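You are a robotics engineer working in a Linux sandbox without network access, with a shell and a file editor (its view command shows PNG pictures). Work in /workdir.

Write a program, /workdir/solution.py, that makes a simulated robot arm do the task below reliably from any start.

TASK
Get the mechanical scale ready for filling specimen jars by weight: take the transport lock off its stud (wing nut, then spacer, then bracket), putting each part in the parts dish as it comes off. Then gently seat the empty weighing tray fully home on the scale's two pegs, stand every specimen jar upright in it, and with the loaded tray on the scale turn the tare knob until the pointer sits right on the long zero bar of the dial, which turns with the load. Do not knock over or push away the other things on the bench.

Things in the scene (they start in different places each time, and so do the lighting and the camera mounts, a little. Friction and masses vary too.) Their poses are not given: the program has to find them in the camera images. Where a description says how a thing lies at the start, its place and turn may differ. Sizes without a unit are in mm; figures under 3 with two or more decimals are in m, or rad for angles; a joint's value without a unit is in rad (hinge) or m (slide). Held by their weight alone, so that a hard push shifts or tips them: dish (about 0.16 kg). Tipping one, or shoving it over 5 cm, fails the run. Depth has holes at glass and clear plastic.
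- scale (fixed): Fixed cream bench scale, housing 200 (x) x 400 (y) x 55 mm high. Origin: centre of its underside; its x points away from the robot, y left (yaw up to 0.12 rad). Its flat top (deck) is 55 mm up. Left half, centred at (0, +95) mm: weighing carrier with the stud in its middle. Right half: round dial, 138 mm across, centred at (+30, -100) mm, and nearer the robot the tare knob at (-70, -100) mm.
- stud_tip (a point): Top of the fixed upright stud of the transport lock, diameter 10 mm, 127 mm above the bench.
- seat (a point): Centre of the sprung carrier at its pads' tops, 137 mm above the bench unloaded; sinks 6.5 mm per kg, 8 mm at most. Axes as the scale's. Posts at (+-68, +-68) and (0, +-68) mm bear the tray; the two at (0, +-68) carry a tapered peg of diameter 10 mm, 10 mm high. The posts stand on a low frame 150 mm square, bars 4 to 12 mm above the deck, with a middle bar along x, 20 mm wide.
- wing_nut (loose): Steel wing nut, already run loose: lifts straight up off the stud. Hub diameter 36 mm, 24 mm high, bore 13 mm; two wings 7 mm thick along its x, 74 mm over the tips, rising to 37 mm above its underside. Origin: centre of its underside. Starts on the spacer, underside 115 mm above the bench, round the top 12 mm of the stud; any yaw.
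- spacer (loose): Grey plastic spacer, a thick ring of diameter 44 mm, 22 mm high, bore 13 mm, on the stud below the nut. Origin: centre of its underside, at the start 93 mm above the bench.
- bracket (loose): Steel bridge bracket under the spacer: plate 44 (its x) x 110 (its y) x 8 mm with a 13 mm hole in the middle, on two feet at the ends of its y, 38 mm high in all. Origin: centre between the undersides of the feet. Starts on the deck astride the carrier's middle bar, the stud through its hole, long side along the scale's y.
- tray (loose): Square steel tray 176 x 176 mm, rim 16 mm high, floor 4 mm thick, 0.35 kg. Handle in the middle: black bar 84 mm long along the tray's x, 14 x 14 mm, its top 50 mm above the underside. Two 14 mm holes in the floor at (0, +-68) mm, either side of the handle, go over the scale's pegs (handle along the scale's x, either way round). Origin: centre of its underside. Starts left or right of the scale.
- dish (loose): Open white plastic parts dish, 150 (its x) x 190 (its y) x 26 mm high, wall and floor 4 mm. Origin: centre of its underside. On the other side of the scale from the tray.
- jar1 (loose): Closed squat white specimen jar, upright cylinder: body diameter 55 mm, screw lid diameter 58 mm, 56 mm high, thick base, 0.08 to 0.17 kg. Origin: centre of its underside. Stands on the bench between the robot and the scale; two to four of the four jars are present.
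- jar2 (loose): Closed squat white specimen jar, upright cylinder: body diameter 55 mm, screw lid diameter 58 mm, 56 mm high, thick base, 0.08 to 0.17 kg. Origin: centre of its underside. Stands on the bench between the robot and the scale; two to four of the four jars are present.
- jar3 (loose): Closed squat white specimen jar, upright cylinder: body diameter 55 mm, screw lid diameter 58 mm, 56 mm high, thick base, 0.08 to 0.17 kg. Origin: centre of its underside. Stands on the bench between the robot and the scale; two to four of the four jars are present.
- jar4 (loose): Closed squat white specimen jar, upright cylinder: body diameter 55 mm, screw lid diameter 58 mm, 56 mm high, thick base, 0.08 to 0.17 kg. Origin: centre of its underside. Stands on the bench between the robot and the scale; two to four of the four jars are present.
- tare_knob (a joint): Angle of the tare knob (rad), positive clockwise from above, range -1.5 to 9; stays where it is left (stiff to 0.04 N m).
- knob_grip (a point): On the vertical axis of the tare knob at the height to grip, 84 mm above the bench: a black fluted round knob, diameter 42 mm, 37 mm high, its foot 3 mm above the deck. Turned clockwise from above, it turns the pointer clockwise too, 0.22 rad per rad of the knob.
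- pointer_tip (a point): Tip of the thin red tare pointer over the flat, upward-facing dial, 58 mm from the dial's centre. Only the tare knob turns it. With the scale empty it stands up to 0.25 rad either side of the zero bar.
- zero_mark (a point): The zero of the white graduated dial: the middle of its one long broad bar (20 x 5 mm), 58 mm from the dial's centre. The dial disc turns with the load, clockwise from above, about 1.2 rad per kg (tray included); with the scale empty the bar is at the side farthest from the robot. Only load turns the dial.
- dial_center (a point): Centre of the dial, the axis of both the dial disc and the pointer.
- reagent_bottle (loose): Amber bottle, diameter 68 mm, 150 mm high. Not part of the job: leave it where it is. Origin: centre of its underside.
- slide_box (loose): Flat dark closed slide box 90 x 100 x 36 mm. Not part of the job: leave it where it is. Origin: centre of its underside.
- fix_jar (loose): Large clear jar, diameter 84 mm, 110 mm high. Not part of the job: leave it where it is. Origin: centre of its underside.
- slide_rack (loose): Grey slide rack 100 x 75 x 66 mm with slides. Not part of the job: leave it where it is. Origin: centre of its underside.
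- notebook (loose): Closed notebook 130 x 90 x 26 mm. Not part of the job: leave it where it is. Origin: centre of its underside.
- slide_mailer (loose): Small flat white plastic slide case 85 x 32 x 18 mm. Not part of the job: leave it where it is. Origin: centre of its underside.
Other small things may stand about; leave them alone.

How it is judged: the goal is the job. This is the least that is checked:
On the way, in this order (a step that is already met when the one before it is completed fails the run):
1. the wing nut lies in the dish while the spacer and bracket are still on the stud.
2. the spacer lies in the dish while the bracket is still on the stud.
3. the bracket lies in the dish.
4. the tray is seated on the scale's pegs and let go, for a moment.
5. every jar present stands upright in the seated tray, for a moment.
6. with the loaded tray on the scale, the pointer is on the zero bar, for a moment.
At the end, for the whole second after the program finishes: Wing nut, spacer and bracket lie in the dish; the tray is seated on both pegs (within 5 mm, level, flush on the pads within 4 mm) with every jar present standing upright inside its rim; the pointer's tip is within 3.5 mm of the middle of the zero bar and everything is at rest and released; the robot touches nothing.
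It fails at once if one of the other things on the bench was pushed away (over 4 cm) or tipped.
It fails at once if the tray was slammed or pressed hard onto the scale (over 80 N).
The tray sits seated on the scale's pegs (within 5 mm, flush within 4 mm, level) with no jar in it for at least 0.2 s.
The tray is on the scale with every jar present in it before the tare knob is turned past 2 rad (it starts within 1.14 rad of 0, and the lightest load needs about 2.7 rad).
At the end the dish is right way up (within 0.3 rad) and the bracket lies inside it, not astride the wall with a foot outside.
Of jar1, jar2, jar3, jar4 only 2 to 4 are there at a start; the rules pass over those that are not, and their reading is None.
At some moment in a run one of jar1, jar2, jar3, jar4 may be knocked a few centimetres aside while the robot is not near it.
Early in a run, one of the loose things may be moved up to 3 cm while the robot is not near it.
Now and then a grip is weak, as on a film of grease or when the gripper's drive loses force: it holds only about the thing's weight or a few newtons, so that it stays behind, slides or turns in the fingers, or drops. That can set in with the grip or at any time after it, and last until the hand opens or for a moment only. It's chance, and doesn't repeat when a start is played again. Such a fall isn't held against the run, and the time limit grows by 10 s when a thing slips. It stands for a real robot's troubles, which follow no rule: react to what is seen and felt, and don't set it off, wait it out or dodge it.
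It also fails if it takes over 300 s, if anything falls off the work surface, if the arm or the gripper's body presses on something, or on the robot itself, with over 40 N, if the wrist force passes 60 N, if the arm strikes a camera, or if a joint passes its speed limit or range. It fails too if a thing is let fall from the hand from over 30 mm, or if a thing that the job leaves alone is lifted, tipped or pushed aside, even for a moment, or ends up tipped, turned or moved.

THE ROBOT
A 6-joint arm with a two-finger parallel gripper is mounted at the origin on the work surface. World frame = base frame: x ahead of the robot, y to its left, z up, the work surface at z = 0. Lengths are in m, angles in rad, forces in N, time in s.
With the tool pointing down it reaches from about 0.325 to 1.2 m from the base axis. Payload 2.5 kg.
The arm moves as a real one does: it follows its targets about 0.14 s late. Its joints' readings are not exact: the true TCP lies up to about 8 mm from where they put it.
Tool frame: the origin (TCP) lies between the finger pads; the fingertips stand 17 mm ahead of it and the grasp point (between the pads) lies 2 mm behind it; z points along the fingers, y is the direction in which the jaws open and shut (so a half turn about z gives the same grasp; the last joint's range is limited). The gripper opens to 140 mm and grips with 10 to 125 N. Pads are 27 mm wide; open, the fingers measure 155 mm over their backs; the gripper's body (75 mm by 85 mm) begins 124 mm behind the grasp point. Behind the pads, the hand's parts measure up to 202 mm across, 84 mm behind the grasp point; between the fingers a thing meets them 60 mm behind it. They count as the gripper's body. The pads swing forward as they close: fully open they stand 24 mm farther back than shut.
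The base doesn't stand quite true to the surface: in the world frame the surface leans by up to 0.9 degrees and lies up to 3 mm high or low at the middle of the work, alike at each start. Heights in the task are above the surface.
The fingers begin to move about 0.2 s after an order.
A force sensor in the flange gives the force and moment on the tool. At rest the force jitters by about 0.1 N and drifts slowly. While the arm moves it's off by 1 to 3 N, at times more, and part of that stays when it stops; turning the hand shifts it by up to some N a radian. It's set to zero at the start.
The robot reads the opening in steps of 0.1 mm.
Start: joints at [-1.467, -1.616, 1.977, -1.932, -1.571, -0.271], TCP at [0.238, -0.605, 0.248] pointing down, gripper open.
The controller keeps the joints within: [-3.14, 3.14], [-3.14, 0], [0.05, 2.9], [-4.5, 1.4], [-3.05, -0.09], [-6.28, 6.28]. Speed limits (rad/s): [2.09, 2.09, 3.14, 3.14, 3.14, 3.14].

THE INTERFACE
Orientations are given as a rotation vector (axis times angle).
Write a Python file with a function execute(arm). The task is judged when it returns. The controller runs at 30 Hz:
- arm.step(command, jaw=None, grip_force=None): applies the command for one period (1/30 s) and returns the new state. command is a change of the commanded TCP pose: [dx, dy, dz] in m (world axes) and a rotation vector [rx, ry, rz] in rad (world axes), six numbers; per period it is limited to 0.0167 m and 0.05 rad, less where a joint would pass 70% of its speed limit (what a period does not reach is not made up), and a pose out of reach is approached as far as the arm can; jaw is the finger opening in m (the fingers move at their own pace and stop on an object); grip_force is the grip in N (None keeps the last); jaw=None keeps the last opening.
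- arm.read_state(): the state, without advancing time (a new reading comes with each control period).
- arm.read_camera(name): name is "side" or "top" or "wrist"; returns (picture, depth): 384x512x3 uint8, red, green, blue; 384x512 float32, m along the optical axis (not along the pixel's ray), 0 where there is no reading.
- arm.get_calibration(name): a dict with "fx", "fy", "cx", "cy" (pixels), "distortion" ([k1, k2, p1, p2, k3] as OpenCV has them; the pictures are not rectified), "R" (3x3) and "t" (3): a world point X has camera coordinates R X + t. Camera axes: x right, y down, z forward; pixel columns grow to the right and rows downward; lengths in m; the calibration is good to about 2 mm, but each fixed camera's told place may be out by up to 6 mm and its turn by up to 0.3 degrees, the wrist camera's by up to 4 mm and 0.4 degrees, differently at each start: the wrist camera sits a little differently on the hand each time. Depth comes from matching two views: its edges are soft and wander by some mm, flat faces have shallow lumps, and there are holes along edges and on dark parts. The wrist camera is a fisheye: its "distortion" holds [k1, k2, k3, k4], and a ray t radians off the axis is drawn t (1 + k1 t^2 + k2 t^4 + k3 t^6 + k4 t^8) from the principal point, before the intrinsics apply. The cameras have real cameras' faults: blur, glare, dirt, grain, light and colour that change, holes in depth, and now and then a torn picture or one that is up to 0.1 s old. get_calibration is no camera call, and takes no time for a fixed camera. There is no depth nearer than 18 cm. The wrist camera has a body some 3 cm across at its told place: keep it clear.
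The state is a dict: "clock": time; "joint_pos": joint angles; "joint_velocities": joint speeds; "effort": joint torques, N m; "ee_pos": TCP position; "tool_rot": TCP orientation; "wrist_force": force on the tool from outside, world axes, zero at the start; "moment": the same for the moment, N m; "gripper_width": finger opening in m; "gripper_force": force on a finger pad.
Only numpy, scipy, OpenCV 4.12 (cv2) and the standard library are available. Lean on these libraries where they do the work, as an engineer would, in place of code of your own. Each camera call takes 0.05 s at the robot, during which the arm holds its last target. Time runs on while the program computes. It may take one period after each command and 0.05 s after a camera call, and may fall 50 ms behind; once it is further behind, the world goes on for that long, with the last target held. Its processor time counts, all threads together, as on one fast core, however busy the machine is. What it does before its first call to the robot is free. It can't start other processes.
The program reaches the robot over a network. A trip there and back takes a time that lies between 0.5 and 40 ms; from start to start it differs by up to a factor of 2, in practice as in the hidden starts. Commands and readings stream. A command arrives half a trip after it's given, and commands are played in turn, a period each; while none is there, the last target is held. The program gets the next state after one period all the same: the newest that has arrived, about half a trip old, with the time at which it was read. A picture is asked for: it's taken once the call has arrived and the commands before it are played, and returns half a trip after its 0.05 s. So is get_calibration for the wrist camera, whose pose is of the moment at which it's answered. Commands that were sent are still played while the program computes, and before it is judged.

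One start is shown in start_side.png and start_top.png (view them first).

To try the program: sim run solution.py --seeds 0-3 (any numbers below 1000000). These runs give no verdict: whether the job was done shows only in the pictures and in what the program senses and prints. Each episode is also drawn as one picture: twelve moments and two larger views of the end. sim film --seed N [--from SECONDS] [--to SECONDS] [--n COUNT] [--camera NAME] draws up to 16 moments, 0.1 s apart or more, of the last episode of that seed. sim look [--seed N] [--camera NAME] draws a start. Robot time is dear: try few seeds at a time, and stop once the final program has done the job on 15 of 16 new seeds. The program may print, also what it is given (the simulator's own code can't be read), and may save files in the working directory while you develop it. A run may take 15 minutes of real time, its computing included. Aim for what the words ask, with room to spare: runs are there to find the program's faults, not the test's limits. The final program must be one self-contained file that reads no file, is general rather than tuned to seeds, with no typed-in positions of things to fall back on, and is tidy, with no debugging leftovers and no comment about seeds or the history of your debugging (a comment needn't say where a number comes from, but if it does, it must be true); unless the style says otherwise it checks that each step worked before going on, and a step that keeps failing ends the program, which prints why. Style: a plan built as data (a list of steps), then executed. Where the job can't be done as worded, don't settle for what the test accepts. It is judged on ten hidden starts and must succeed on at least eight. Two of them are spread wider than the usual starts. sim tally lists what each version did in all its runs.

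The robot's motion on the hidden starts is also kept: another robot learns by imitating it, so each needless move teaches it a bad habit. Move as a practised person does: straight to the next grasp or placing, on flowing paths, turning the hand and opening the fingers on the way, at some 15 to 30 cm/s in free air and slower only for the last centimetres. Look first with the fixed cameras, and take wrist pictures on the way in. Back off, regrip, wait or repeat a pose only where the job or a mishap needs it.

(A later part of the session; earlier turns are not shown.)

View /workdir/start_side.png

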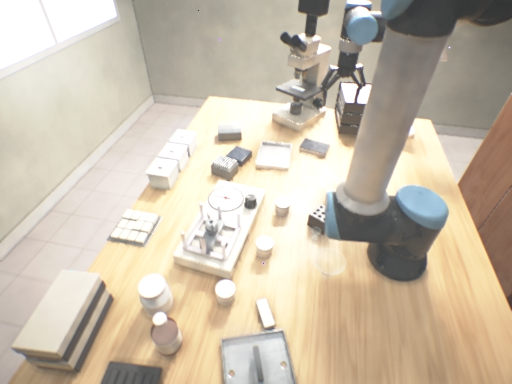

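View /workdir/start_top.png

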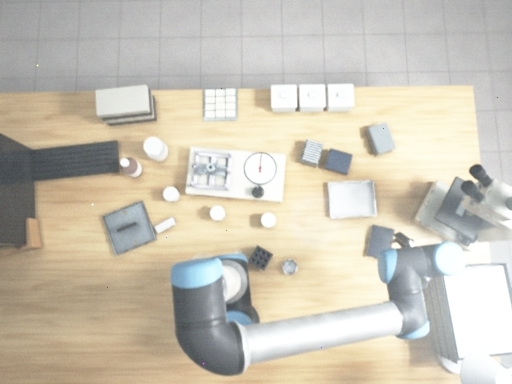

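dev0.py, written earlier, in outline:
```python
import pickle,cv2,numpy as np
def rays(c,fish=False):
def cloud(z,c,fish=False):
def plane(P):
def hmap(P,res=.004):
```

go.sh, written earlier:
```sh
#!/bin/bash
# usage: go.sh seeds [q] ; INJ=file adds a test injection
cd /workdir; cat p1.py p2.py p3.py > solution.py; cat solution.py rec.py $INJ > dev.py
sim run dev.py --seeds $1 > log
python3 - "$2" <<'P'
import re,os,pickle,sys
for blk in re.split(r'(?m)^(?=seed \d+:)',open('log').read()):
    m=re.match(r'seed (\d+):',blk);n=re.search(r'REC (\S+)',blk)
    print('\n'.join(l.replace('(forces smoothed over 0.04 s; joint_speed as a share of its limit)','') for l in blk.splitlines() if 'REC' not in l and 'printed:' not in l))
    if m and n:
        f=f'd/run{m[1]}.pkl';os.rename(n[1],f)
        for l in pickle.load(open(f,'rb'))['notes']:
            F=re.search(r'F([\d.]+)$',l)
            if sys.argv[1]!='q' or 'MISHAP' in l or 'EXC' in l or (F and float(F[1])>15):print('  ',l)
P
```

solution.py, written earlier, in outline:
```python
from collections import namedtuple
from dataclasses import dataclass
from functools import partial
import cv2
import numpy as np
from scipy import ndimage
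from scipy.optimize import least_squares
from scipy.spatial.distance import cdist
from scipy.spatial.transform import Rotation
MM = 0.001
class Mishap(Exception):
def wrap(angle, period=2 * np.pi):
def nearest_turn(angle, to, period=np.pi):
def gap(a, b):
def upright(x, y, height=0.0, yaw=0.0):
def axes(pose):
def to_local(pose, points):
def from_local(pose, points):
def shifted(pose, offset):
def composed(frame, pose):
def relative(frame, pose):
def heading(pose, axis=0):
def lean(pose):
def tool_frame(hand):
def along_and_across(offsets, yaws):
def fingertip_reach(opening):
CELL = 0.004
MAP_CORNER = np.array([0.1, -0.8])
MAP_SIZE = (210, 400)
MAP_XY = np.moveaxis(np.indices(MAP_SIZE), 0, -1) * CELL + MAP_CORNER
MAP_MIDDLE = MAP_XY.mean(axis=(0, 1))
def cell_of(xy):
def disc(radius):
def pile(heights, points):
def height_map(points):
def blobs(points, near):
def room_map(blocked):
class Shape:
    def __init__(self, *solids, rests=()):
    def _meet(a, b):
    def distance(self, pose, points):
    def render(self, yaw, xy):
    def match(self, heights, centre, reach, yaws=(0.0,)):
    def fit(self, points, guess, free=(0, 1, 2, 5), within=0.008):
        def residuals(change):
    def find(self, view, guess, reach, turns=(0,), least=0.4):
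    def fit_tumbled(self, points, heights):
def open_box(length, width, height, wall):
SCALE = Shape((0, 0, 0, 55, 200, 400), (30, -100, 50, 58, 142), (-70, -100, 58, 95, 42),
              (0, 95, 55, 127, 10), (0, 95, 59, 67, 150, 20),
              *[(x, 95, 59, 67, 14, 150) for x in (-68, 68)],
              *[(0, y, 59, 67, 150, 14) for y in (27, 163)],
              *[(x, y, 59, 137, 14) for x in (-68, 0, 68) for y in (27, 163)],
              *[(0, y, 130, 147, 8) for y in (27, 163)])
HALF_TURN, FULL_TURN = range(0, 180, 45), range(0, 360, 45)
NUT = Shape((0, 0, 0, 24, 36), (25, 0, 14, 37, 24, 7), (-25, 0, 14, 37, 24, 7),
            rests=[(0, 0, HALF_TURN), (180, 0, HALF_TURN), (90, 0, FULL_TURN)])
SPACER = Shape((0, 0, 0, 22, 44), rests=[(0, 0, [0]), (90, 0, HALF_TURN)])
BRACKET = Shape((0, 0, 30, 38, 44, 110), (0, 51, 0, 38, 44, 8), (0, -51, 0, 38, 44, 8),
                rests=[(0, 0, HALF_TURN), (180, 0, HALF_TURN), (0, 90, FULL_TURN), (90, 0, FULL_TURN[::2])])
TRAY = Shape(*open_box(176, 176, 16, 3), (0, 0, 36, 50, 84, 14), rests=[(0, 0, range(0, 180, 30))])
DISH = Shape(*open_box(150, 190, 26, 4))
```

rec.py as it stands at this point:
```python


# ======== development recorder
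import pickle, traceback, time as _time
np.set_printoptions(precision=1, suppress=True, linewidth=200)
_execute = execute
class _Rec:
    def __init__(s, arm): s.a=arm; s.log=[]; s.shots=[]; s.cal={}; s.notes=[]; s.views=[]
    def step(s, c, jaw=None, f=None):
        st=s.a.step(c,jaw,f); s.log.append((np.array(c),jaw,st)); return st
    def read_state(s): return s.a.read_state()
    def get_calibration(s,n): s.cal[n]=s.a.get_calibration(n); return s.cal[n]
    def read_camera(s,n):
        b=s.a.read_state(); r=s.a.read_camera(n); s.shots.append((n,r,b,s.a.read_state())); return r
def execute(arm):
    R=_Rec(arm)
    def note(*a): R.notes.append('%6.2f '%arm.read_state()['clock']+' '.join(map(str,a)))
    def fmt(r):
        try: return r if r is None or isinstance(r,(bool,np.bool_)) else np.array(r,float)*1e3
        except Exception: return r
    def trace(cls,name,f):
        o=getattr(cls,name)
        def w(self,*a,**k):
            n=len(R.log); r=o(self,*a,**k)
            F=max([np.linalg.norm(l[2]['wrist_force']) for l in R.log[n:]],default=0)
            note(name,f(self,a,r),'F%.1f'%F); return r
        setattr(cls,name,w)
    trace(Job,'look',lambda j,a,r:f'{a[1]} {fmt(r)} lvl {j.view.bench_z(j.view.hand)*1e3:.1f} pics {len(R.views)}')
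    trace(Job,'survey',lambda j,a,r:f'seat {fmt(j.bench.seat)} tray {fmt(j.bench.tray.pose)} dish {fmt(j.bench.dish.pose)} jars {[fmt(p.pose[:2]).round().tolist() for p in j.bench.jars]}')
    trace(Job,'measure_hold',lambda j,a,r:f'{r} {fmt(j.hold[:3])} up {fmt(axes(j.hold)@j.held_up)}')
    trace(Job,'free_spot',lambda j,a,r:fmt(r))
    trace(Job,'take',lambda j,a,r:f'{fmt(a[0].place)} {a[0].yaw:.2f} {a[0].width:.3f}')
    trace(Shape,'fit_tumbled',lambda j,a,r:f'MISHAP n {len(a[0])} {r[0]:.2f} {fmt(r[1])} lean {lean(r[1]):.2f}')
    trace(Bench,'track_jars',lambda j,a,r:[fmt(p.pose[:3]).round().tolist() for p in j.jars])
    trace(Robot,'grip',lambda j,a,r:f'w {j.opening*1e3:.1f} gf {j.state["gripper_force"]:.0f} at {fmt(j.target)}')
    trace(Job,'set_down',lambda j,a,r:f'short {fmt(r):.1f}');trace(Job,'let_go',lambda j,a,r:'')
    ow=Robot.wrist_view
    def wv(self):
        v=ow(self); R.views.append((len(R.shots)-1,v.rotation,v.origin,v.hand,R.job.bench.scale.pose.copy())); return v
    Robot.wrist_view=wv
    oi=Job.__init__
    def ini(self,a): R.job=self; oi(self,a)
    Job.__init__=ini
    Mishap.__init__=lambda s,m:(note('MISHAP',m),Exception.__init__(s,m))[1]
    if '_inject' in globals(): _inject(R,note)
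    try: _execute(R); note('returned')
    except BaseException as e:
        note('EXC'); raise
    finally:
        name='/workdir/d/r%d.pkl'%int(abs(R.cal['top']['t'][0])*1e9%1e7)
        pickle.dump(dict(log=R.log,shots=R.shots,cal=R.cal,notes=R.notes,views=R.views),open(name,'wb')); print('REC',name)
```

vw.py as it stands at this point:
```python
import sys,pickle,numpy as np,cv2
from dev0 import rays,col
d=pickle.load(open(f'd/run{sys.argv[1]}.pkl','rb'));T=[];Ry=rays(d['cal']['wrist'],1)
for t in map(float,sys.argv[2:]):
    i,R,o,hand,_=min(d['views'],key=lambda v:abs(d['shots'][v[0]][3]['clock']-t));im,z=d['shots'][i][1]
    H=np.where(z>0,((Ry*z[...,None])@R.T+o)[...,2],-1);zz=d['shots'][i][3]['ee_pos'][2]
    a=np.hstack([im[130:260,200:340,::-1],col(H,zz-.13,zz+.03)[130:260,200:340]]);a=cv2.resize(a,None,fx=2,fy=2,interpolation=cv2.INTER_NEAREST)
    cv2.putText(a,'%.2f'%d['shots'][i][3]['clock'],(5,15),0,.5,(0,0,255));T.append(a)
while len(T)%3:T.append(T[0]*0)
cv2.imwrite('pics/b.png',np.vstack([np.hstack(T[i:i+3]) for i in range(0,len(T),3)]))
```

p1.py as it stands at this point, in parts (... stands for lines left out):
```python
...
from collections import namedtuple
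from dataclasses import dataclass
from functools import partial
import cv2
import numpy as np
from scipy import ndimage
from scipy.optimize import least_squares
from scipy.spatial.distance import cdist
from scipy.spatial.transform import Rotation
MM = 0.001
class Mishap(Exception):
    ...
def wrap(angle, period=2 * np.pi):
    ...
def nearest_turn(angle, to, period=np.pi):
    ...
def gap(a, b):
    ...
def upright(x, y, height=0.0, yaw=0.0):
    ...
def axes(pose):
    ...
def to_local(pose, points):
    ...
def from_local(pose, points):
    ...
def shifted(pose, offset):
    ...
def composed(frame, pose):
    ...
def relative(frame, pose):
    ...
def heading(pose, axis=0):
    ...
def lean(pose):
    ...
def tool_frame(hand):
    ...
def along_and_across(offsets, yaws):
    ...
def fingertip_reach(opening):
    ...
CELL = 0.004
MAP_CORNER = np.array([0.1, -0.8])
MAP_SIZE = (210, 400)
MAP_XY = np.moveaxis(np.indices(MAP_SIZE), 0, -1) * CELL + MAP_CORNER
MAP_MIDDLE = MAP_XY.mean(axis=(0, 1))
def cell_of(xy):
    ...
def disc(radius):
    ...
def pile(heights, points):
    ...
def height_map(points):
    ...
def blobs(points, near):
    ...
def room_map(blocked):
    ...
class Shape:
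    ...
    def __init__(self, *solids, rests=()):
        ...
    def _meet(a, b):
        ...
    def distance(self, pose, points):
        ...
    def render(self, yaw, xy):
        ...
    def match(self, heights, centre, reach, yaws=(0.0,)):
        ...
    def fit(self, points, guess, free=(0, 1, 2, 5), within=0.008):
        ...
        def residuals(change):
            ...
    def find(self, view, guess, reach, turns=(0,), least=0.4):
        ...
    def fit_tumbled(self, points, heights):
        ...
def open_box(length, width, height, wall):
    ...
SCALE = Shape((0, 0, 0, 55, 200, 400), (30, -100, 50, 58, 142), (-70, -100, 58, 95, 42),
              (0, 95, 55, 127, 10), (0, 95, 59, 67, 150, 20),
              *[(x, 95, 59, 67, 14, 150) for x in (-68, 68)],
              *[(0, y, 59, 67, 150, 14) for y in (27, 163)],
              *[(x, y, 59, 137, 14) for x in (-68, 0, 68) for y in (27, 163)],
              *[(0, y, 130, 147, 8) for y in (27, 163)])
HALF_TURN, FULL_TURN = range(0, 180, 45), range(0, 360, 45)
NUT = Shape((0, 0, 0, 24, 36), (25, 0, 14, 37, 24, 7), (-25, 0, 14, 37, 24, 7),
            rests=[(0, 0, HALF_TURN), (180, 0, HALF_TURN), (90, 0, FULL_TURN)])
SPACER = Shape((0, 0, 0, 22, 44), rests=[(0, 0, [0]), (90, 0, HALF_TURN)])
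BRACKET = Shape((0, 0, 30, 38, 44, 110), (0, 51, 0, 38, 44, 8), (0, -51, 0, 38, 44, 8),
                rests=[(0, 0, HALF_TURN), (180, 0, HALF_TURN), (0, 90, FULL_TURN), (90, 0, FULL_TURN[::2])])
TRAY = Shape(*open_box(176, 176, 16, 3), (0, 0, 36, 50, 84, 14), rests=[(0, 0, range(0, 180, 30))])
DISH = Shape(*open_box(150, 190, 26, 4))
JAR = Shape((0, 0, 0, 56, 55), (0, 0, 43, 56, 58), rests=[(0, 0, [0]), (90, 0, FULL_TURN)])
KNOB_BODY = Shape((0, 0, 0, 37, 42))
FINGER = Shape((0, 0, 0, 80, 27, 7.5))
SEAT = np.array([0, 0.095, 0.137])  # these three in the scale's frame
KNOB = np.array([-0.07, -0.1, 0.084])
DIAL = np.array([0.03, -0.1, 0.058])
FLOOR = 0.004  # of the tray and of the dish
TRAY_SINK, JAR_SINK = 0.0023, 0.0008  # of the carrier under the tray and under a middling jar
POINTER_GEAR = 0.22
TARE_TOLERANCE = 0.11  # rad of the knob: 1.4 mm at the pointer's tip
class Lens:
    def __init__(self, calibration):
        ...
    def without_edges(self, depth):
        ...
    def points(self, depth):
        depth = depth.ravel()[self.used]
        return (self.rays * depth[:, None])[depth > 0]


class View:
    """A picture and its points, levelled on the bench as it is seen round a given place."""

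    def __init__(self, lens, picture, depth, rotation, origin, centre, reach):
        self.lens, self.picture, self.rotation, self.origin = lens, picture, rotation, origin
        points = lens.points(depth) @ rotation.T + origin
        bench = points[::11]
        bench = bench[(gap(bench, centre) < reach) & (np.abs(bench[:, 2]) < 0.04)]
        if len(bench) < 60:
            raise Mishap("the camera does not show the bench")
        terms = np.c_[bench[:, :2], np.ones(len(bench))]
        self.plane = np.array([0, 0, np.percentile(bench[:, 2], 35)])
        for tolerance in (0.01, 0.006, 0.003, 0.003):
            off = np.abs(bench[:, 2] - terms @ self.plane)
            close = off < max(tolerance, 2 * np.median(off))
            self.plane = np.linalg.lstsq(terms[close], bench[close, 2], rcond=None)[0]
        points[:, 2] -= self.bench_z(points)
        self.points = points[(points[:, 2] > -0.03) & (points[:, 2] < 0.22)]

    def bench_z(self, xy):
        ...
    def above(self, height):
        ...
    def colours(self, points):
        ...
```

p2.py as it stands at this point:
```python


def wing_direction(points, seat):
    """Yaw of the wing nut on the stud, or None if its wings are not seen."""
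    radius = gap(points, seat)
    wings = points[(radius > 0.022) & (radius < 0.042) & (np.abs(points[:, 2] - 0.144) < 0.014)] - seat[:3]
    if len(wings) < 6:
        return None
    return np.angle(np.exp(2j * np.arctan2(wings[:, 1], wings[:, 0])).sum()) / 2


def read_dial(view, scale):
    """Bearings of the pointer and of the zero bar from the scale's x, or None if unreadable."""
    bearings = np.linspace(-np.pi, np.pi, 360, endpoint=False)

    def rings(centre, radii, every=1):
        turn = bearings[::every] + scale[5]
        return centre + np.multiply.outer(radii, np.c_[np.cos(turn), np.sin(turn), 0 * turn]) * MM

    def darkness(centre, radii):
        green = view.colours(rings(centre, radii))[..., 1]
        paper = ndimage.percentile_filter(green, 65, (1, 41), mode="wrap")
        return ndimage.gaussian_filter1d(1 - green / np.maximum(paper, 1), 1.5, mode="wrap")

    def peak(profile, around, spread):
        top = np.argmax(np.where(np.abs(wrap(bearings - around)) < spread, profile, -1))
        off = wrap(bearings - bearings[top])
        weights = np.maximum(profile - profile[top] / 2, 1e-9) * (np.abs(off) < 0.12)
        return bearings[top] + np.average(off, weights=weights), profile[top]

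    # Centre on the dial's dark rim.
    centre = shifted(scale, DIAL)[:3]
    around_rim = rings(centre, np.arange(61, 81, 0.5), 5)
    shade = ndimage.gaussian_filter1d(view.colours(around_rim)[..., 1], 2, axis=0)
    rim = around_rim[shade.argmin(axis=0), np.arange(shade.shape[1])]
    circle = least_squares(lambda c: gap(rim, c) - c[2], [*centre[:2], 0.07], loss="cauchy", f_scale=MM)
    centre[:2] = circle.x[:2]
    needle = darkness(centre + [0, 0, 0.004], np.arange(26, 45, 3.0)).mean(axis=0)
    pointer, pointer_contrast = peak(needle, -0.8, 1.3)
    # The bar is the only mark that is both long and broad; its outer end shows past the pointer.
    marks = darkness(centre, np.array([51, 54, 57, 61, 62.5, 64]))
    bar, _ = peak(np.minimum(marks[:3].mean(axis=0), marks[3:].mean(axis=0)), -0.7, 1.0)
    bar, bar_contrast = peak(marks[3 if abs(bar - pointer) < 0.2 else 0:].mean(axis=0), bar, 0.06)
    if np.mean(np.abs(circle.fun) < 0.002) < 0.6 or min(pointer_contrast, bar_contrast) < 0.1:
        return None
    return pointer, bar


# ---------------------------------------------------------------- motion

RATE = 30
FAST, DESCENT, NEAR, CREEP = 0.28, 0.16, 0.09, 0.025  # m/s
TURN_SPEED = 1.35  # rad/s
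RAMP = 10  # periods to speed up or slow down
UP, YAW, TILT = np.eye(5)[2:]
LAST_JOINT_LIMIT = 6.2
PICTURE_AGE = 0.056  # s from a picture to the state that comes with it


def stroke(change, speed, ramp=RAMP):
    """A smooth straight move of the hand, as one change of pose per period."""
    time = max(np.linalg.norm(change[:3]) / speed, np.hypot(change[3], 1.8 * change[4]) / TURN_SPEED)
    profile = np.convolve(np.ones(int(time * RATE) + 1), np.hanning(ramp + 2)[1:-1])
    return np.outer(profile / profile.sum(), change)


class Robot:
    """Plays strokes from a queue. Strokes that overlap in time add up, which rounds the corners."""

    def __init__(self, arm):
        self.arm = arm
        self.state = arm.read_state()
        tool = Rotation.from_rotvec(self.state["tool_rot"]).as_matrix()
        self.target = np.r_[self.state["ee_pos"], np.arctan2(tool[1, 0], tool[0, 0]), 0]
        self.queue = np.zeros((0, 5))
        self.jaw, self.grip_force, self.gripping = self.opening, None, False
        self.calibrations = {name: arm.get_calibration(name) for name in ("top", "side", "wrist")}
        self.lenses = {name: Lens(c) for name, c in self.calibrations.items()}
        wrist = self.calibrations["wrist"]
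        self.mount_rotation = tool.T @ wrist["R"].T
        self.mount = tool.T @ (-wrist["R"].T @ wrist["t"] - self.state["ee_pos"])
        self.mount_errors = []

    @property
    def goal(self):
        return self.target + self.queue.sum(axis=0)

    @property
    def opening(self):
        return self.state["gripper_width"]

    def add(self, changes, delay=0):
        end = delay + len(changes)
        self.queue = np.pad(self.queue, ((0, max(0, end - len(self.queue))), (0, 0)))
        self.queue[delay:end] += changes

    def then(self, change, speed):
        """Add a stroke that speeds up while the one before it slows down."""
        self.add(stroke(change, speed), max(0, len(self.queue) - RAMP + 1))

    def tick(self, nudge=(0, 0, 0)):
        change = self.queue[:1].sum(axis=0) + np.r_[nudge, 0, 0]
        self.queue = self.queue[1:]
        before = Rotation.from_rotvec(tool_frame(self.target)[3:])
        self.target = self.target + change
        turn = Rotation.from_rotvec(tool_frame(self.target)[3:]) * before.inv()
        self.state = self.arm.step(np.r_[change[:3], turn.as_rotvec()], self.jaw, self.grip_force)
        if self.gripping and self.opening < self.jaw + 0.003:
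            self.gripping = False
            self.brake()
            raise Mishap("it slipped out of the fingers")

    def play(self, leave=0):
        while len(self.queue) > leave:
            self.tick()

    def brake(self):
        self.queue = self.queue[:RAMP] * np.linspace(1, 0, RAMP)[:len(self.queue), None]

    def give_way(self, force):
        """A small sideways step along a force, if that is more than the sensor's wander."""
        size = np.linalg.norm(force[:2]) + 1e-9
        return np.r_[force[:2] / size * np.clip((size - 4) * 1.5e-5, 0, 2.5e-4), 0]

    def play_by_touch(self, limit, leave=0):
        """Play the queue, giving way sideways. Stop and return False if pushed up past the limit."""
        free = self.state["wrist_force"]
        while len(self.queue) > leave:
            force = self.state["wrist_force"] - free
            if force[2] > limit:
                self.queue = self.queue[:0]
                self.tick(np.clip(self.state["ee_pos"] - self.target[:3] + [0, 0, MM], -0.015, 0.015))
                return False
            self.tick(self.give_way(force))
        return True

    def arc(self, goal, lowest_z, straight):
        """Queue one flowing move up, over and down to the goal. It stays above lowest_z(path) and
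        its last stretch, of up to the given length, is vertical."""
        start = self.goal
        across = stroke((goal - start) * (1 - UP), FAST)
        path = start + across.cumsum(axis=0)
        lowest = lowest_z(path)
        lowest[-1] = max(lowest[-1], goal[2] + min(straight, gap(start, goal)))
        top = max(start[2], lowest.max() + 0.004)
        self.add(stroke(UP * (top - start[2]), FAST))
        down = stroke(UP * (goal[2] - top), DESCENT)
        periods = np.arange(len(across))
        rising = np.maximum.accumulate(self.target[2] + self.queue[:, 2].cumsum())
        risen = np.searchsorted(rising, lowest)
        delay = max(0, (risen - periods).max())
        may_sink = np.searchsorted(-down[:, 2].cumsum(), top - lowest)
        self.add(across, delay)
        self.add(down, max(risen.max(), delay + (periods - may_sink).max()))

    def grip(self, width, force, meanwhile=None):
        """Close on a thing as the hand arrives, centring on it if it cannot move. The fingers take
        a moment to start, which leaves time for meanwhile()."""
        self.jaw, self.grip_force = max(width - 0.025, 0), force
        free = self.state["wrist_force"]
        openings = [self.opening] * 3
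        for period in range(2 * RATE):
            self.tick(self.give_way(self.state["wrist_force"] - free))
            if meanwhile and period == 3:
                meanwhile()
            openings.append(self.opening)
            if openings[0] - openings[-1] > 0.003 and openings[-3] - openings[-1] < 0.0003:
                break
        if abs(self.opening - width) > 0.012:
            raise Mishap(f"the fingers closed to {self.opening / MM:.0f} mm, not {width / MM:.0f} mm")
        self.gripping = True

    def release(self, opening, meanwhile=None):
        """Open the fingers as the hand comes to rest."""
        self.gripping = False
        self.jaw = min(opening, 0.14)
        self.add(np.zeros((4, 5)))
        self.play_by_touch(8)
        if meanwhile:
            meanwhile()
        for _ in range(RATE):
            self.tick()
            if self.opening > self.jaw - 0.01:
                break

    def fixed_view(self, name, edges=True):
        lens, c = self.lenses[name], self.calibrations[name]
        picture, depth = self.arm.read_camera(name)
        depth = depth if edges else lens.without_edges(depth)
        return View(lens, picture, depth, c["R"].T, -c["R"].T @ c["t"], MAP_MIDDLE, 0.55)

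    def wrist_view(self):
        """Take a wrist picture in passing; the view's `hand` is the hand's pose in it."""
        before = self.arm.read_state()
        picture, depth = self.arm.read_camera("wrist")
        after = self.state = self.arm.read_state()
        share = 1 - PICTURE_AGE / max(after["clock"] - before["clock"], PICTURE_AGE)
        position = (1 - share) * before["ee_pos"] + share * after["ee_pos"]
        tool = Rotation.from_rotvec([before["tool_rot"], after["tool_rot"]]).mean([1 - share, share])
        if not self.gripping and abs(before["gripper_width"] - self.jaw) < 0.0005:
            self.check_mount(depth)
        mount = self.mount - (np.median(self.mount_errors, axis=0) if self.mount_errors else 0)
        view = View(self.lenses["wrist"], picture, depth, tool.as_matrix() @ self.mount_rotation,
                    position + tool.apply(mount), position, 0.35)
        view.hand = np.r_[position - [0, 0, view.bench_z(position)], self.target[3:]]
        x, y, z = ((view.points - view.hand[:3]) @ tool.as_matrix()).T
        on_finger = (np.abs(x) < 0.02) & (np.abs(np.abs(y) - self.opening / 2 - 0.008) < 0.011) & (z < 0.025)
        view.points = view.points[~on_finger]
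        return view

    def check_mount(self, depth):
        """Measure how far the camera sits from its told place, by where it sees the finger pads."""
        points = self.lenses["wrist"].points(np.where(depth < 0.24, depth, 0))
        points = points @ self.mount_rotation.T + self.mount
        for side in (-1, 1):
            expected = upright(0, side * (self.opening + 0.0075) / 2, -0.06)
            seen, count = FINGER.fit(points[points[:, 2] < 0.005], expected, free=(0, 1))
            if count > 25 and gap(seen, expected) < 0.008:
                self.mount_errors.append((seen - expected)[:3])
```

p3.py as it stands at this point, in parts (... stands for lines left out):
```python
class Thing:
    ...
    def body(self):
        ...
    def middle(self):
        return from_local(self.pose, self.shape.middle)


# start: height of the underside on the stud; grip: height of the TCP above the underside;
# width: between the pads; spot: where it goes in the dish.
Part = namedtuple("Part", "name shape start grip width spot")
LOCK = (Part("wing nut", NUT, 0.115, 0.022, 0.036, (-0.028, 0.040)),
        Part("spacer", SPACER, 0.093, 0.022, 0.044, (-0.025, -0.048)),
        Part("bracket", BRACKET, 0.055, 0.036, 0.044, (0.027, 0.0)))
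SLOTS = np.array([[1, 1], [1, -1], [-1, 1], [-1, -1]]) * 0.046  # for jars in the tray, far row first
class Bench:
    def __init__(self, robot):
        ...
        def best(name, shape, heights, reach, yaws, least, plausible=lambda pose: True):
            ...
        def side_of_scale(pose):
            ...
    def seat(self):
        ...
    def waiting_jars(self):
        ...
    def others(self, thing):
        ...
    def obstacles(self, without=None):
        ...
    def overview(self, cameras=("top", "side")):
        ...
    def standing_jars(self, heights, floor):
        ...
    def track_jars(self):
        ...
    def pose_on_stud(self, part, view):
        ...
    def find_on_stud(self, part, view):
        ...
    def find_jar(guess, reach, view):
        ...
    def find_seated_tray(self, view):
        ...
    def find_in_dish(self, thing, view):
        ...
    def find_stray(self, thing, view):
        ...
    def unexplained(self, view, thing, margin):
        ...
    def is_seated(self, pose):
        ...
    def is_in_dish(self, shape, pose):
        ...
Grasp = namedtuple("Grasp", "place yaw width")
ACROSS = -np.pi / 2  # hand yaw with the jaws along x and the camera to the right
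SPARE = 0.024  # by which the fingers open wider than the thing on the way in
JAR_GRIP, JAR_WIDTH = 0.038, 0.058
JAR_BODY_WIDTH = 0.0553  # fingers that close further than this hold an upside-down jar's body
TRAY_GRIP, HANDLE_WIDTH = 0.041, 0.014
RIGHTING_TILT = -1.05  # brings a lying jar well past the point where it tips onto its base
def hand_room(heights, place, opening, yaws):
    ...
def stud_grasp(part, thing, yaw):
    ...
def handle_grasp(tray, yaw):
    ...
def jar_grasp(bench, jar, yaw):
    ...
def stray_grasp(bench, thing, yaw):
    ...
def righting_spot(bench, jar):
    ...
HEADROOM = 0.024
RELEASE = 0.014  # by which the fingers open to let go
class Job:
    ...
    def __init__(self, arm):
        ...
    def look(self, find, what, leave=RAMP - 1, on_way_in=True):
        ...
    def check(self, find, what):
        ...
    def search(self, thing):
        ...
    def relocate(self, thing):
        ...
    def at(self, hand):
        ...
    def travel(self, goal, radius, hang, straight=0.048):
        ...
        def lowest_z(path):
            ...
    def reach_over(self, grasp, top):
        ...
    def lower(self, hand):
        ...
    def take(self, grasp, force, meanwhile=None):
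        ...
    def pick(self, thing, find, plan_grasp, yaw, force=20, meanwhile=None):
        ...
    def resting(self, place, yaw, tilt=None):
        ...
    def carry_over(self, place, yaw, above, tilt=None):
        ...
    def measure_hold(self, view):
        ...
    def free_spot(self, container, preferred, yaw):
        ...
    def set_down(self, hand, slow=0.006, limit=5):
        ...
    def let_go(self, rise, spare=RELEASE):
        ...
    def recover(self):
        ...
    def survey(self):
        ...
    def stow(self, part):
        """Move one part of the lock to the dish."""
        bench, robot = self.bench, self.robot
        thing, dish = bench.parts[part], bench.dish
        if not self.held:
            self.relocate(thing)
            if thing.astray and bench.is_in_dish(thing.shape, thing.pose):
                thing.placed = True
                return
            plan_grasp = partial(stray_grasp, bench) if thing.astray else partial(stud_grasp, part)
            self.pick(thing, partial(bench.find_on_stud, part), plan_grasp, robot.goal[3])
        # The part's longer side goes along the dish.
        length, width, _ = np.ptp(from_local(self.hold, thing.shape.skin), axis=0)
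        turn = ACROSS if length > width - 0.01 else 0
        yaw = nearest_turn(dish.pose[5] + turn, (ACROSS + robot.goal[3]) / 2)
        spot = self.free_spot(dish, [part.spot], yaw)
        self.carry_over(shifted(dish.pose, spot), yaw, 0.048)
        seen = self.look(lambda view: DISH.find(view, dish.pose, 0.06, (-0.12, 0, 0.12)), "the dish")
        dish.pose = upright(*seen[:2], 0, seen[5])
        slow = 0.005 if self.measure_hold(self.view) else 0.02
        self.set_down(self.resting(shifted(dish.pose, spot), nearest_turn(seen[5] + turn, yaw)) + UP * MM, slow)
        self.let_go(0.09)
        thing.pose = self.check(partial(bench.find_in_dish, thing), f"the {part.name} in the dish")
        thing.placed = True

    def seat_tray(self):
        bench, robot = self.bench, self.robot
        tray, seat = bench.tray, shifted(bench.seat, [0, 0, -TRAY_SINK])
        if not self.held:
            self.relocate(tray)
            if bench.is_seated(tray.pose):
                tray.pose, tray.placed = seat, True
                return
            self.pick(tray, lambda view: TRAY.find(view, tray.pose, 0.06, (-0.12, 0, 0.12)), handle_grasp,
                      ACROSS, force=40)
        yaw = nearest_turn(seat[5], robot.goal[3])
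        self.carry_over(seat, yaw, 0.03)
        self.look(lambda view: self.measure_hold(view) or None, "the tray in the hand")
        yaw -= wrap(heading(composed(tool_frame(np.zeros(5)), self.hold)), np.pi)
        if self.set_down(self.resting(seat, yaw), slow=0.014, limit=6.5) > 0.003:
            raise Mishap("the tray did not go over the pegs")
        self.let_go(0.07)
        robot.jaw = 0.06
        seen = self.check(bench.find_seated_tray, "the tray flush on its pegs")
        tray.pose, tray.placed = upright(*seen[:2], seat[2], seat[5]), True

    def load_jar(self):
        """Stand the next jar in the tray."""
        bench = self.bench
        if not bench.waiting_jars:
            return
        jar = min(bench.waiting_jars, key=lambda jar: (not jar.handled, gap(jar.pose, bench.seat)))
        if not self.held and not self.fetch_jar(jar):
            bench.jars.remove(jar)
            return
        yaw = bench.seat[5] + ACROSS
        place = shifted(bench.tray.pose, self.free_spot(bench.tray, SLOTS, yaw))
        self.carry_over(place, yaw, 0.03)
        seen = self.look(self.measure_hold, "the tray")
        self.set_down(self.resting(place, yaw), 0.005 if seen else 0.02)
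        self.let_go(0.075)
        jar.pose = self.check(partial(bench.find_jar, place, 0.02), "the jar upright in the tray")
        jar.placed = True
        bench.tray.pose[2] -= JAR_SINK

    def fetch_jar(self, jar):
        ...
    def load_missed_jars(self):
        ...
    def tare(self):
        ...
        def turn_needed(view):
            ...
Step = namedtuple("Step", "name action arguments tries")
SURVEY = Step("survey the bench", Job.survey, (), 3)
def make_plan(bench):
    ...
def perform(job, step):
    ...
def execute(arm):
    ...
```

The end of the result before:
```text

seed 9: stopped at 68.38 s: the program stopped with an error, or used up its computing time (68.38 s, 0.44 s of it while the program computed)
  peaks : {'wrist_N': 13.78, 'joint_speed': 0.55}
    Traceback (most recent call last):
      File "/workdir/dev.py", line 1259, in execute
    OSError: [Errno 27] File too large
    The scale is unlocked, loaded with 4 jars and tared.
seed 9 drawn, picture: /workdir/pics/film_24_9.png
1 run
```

```bash
cd /workdir; ls -la d | tail -30 | grep ' r[0-9]'; rm d/r[0-9]*.pkl; python3 - <<'E'
t=open('rec.py').read()
t=t.replace("s.shots.append((n,r,b","s.shots.append((n,r,b").replace("        pickle.dump(dict(log=R.log,shots=R.shots,","""        R.shots=[(n,(cv2.imencode('.jpg',r[0],[1,97,cv2.IMWRITE_JPEG_SAMPLING_FACTOR,cv2.IMWRITE_JPEG_SAMPLING_FACTOR_444])[1],cv2.imencode('.png',(np.clip(r[1],0,6)*5000).round().astype(np.uint16))[1]),a,b) for n,r,a,b in R.shots]
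        pickle.dump(dict(log=R.log,shots=R.shots,""")
open('rec.py','w').write(t)
open('dev0.py','a').write('''
def dec(r): return cv2.imdecode(r[0],1),(cv2.imdecode(r[1],-1)/5000).astype(np.float32)
''')
t=open('vw.py').read().replace("rays,col","rays,col,dec").replace("im,z=d['shots'][i][1]","im,z=dec(d['shots'][i][1])");open('vw.py','w').write(t)
E
./go.sh 8
```

```text
-rw-r--r-- 1 agent agent 67108864 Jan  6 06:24 r7152656.pkl

seed 8: ran (69.03 s, 0.73 s of it while the program computed)
  peaks : {'wrist_N': 12.1, 'joint_speed': 0.46}
    The scale is unlocked, loaded with 4 jars and tared.
seed 8 drawn, picture: /workdir/pics/film_25_8.png
1 run
     4.12 look the wing nut [ 617.6  124.6  115.     0.     0.  1065.1] lvl 7.9 pics 2 F5.7
     5.26 grip w 33.5 gf 20 at [  617.6   124.6   144.9 -2076.5     0. ] F5.5
     5.26 take [617.6 124.6 137. ] -2.08 0.036 F5.5
     5.42 free_spot [-28.  40.   4.] F0.0
     7.81 look the dish [ 434.7 -341.1   -0.1    0.     0.   -62.8] lvl 8.6 pics 3 F6.7
     7.81 measure_hold True [-1.1  0.1 23.7] up [   6.    10.8 -999.9] F0.0
     8.71 set_down short 0.0 F3.7
     8.95 track_jars [[408.0, -112.0, 0.0], [400.0, 148.0, 0.0], [520.0, 292.0, 0.0], [452.0, -24.0, 0.0]] F0.0
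     8.98 let_go  F2.9
     9.51 look the wing nut in the dish [ 409.1 -298.9    3.1   -6.8   -7.3 1486.2] lvl 9.0 pics 4 F4.9
    11.69 look the spacer [617.3 124.5  93.    0.    0.   68.4] lvl 7.0 pics 5 F3.9
    12.76 grip w 41.7 gf 21 at [  617.3   124.5   122.  -1502.3     0. ] F3.5
    12.76 take [617.3 124.5 115. ] -1.50 0.044 F3.5
    13.06 free_spot [-25. -48.   4.] F0.0
    15.75 look the dish [ 434.4 -340.9    0.3    0.     0.   -61.1] lvl 8.2 pics 6 F4.4
    15.75 measure_hold True [-0.7  0.3 22.7] up [    4.6     3.4 -1000. ] F0.0
    16.65 set_down short -0.0 F3.2
    16.89 track_jars [[408.0, -112.0, 0.0], [400.0, 148.0, 0.0], [520.0, 292.0, 0.0], [452.0, -24.0, 0.0]] F0.0
    16.93 let_go  F2.5
    17.44 look the spacer in the dish [ 406.4 -387.6    3.6  -23.   -10.3  400.4] lvl 8.4 pics 7 F3.4
    19.98 look the bracket [617.4 124.4  55.    0.    0.   69.3] lvl 7.0 pics 8 F5.1
    21.04 grip w 43.0 gf 21 at [  617.4   124.4    98.  -1501.5     0. ] F4.8
    21.04 take [617.4 124.4  91. ] -1.50 0.044 F4.8
    21.57 free_spot [27.  0.  4.] F0.0
    24.17 look the dish [ 435.1 -341.3    0.6    0.     0.   -59.7] lvl 9.1 pics 9 F4.7
    24.17 measure_hold True [-0.1 -0.4 36.6] up [    7.8    -1.3 -1000. ] F0.0
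    25.03 set_down short -0.0 F4.3
    25.27 track_jars [[408.0, -112.0, 0.0], [400.0, 148.0, 0.0], [520.0, 292.0, 0.0], [456.0, 48.0, 0.0]] F0.0
    25.31 let_go  F2.6
    25.82 look the bracket in the dish [ 459.8 -342.6    3.9   -1.    -5.5  -56.6] lvl 8.2 pics 10 F3.9
    28.98 look the tray [  324.8   381.2    -0.2     0.      0.  -1584.1] lvl 8.6 pics 11 F3.7
    30.38 grip w 12.2 gf 40 at [  324.8   381.2    49.5 -1584.1     0. ] F5.7
    30.38 take [324.8 381.2  40.8] -1.58 0.014 F5.7
    32.62 measure_hold True [-0.2  0.1 42.8] up [   -2.8    -2.4 -1000. ] F0.0
    32.62 look the tray in the hand True lvl 7.6 pics 12 F9.3
    33.58 set_down short 0.0 F9.1
    33.83 track_jars [[408.0, -112.0, 0.0], [400.0, 148.0, 0.0], [520.0, 292.0, 0.0], [456.0, 48.0, 0.0]] F0.0
    33.86 let_go  F7.5
    34.32 look the tray flush on its pegs [617.3 124.7 134.6  -0.8   0.9  69.3] lvl 7.8 pics 13 F8.4
    35.57 look the jar [465.3  52.9  -0.    0.    0.    0. ] lvl 7.7 pics 14 F8.8
    36.98 track_jars [[408.0, -112.0, 0.0], [400.0, 148.0, 0.0], [520.0, 292.0, 0.0], [465.0, 53.0, -0.0]] F0.0
    37.14 grip w 57.0 gf 19 at [  465.3    52.9    45.7 -2582.7     0. ] F10.5
    37.14 take [465.3  52.9  38. ] -2.58 0.058 F10.5
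    37.31 free_spot [46. 46.  4.] F0.0
    39.13 measure_hold False [-0. -0. 38.] up [    0.     0. -1000.] F0.0
    39.13 look the tray False lvl 6.8 pics 15 F7.9
    40.30 set_down short 0.0 F3.6
    40.53 track_jars [[408.0, -112.0, 0.0], [400.0, 148.0, 0.0], [520.0, 292.0, 0.0], [660.0, 174.0, 139.0]] F0.0
    40.57 let_go  F1.9
    41.06 look the jar upright in the tray [659.9 174.2 137.7   0.    0.    0. ] lvl 5.8 pics 16 F3.0
    42.31 look the jar [524.8 299.7  -0.1   0.    0.    0. ] lvl 6.9 pics 17 F4.2
    43.38 track_jars [[408.0, -112.0, 0.0], [400.0, 148.0, 0.0], [525.0, 300.0, -0.0], [660.0, 174.0, 138.0]] F0.0
    43.55 grip w 57.0 gf 20 at [  524.8   299.7    44.8 -1536.2     0. ] F7.4
    43.55 take [524.8 299.7  37.9] -1.54 0.058 F7.4
    43.72 free_spot [ 46. -46.   4.] F0.0
    45.54 measure_hold False [-0. -0. 38.] up [    0.     0. -1000.] F0.0
    45.54 look the tray False lvl 7.7 pics 18 F5.5
    46.71 set_down short 0.0 F3.2
    46.95 track_jars [[408.0, -112.0, 0.0], [400.0, 148.0, 0.0], [666.0, 82.0, 138.0], [660.0, 174.0, 138.0]] F0.0
    46.98 let_go  F2.2
    47.47 look the jar upright in the tray [666.3  82.4 137.    0.    0.    0. ] lvl 6.9 pics 19 F3.1
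    48.96 look the jar [406.8 153.3  -0.3   0.    0.    0. ] lvl 7.4 pics 20 F3.8
    50.03 track_jars [[408.0, -112.0, 0.0], [407.0, 153.0, -0.0], [666.0, 82.0, 137.0], [660.0, 174.0, 138.0]] F0.0
    50.20 grip w 57.0 gf 19 at [  406.8   153.3    45.1 -1536.2     0. ] F9.6
    50.20 take [406.8 153.3  37.7] -1.54 0.058 F9.6
    50.37 free_spot [-46.  46.   4.] F0.0
    51.75 measure_hold False [-0. -0. 38.] up [    0.     0. -1000.] F0.0
    51.75 look the tray False lvl 7.6 pics 21 F4.8
    52.92 set_down short 0.0 F2.6
    53.16 track_jars [[408.0, -112.0, 0.0], [568.0, 167.0, 137.0], [666.0, 82.0, 137.0], [660.0, 174.0, 138.0]] F0.0
    53.19 let_go  F1.5
    53.67 look the jar upright in the tray [567.6 166.9 136.1   0.    0.    0. ] lvl 7.1 pics 22 F3.1
    55.33 look the jar [ 411.5 -109.2   -0.     0.     0.     0. ] lvl 9.2 pics 23 F3.8
    56.41 track_jars [[411.0, -109.0, -0.0], [568.0, 167.0, 136.0], [666.0, 82.0, 137.0], [660.0, 174.0, 138.0]] F0.0
    56.58 grip w 57.0 gf 20 at [  411.5  -109.2    47.2 -1536.2     0. ] F10.2
    56.58 take [ 411.5 -109.2   38. ] -1.54 0.058 F10.2
    56.74 free_spot [-46. -46.   4.] F0.0
    58.26 measure_hold False [-0. -0. 38.] up [    0.     0. -1000.] F0.0
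    58.26 look the tray False lvl 7.6 pics 24 F5.0
    59.42 set_down short 0.0 F3.7
    59.67 track_jars [[575.0, 76.0, 136.0], [568.0, 167.0, 136.0], [666.0, 82.0, 137.0], [660.0, 174.0, 138.0]] F0.0
    59.70 let_go  F2.0
    60.19 look the jar upright in the tray [574.6  75.  135.3   0.    0.    0. ] lvl 8.0 pics 25 F1.9
    61.24 look the knob [ 559.8  -77.4   57.9    0.     0.  -161.9] lvl 7.6 pics 26 F3.8
    62.41 grip w 40.7 gf 18 at [  559.8   -77.3    91.6 -1028.4     0. ] F9.0
    62.41 take [559.8 -77.4  84. ] -1.03 0.042 F9.0
    66.50 look the dial 70.02890165401283 lvl 7.0 pics 27 F0.0
    67.32 look the dial 59.962701875847614 lvl 7.4 pics 28 F8.3
    67.48 returned
```

```bash
cd /workdir; cat > off.py <<'E'
from solution import *
from dev0 import dec
import pickle
np.set_printoptions(precision=1,suppress=True,linewidth=200)
def V(seed,t):
    d=pickle.load(open(f'd/run{seed}.pkl','rb'));L=Lens(d['cal']['wrist'])
    i,R,o,hand,sc=min(d['views'],key=lambda v:abs(d['shots'][v[0]][3]['clock']-t));v=View(L,*dec(d['shots'][i][1]),R,o,hand,.35);v.hand=hand;v.scale=sc
    w=d['shots'][i][3]['gripper_width'];x,y,z=to_local(tool_frame(hand),v.points).T
    v.points=v.points[~((abs(x)<.02)&(abs(abs(y)-w/2-.008)<.011)&(z<.025))]
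    return v
E
python3 - <<'E'
from off import *
v=V(8,39.1);print(v.hand, v.points[:,2].max())
E
```

```text
[ 0.7  0.2  0.2 -1.5  0. ] 0.2197696861536844
```

```bash
cd /workdir; cat > ed.py <<'E'
def sub(f,a,b):
    t=open(f).read();assert t.count(a)==1,(t.count(a),a);open(f,'w').write(t.replace(a,b))
def between(f,a,b,new):
    t=open(f).read();i=t.index(a);j=t.index(b,i);open(f,'w').write(t[:i]+new+t[j:])
E
python3 - <<'E'
from ed import *
sub('p1.py',"origin, centre, reach):","origin, centre, reach, ceiling):")
sub('p1.py',"(points[:, 2] < 0.22)","(points[:, 2] < ceiling)")
sub('p2.py',"MAP_MIDDLE, 0.55)","MAP_MIDDLE, reach=0.55, ceiling=0.22)")
sub('p2.py',"position, 0.35)","position, reach=0.35, ceiling=0.35)")
sub('p3.py','''        return from_local(self.pose, self.shape.middle)
''','''        return from_local(self.pose, self.shape.middle)

    def settle(self, pose):
        self.pose, self.astray, self.placed = pose, False, True
''')
sub('p3.py',"                thing.placed = True\n                return","                thing.settle(thing.pose)\n                return")
sub('p3.py','''thing.pose = self.check(partial(bench.find_in_dish, thing), f"the {part.name} in the dish")
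        thing.placed = True''','''thing.settle(self.check(partial(bench.find_in_dish, thing), f"the {part.name} in the dish"))''')
sub('p3.py',"tray.pose, tray.placed = seat, True","tray.settle(seat)")
sub('p3.py',"tray.pose, tray.placed = upright(*seen[:2], seat[2], seat[5]), True","tray.settle(upright(*seen[:2], seat[2], seat[5]))")
sub('p3.py','''jar.pose = self.check(partial(bench.find_jar, place, 0.02), "the jar upright in the tray")
        jar.placed = True''','''jar.settle(self.check(partial(bench.find_jar, place, 0.02), "the jar upright in the tray"))''')
sub('go.sh',"'EXC' in l or","'EXC' in l or 'hold False' in l or")
sub('go.sh',"'printed:' not in l","'printed:' not in l and 'drawn' not in l")
sub('go.sh',">15)",">20)")
E
time ./go.sh 13-20 q
```

```text

seed 13: ran (71.44 s, 0.74 s of it while the program computed)
  peaks : {'wrist_N': 16.59, 'joint_speed': 0.57}
    stand jar 1 in the tray, try 1: it slipped out of the fingers
    The scale is unlocked, loaded with 4 jars and tared.
    37.33 MISHAP it slipped out of the fingers
seed 14: ran (55.8 s, 0.62 s of it while the program computed)
  peaks : {'wrist_N': 7.43, 'joint_speed': 0.44}
    stand jar 1 in the tray, try 1: it slipped out of the fingers
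    The scale is unlocked, loaded with 2 jars and tared.
    36.14 MISHAP it slipped out of the fingers
seed 15: ran (71.48 s, 0.74 s of it while the program computed)
  peaks : {'wrist_N': 10.75, 'joint_speed': 0.56}
    put the wing nut in the dish, try 1: it slipped out of the fingers
    The scale is unlocked, loaded with 4 jars and tared.
     5.76 MISHAP it slipped out of the fingers
seed 16: ran (69.5 s, 0.74 s of it while the program computed)
  peaks : {'wrist_N': 11.17, 'joint_speed': 0.43}
    The scale is unlocked, loaded with 4 jars and tared.
seed 17: ran (54.43 s, 0.64 s of it while the program computed)
  peaks : {'wrist_N': 7.89, 'joint_speed': 0.42}
    The scale is unlocked, loaded with 2 jars and tared.
seed 18: ran (72.9 s, 0.64 s of it while the program computed)
  peaks : {'wrist_N': 9.04, 'joint_speed': 0.42}
    The scale is unlocked, loaded with 4 jars and tared.
seed 19: ran (66.47 s, 0.63 s of it while the program computed)
  peaks : {'wrist_N': 15.44, 'joint_speed': 0.44}
    stand jar 2 in the tray, try 1: it slipped out of the fingers
    The scale is unlocked, loaded with 3 jars and tared.
    45.14 MISHAP it slipped out of the fingers
seed 20: ran (70.12 s, 0.72 s of it while the program computed)
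  peaks : {'wrist_N': 21.28, 'joint_speed': 0.55}
    The scale is unlocked, loaded with 4 jars and tared.
8 run

real	5m10.866s
user	0m0.607s
sys	0m0.068s
```

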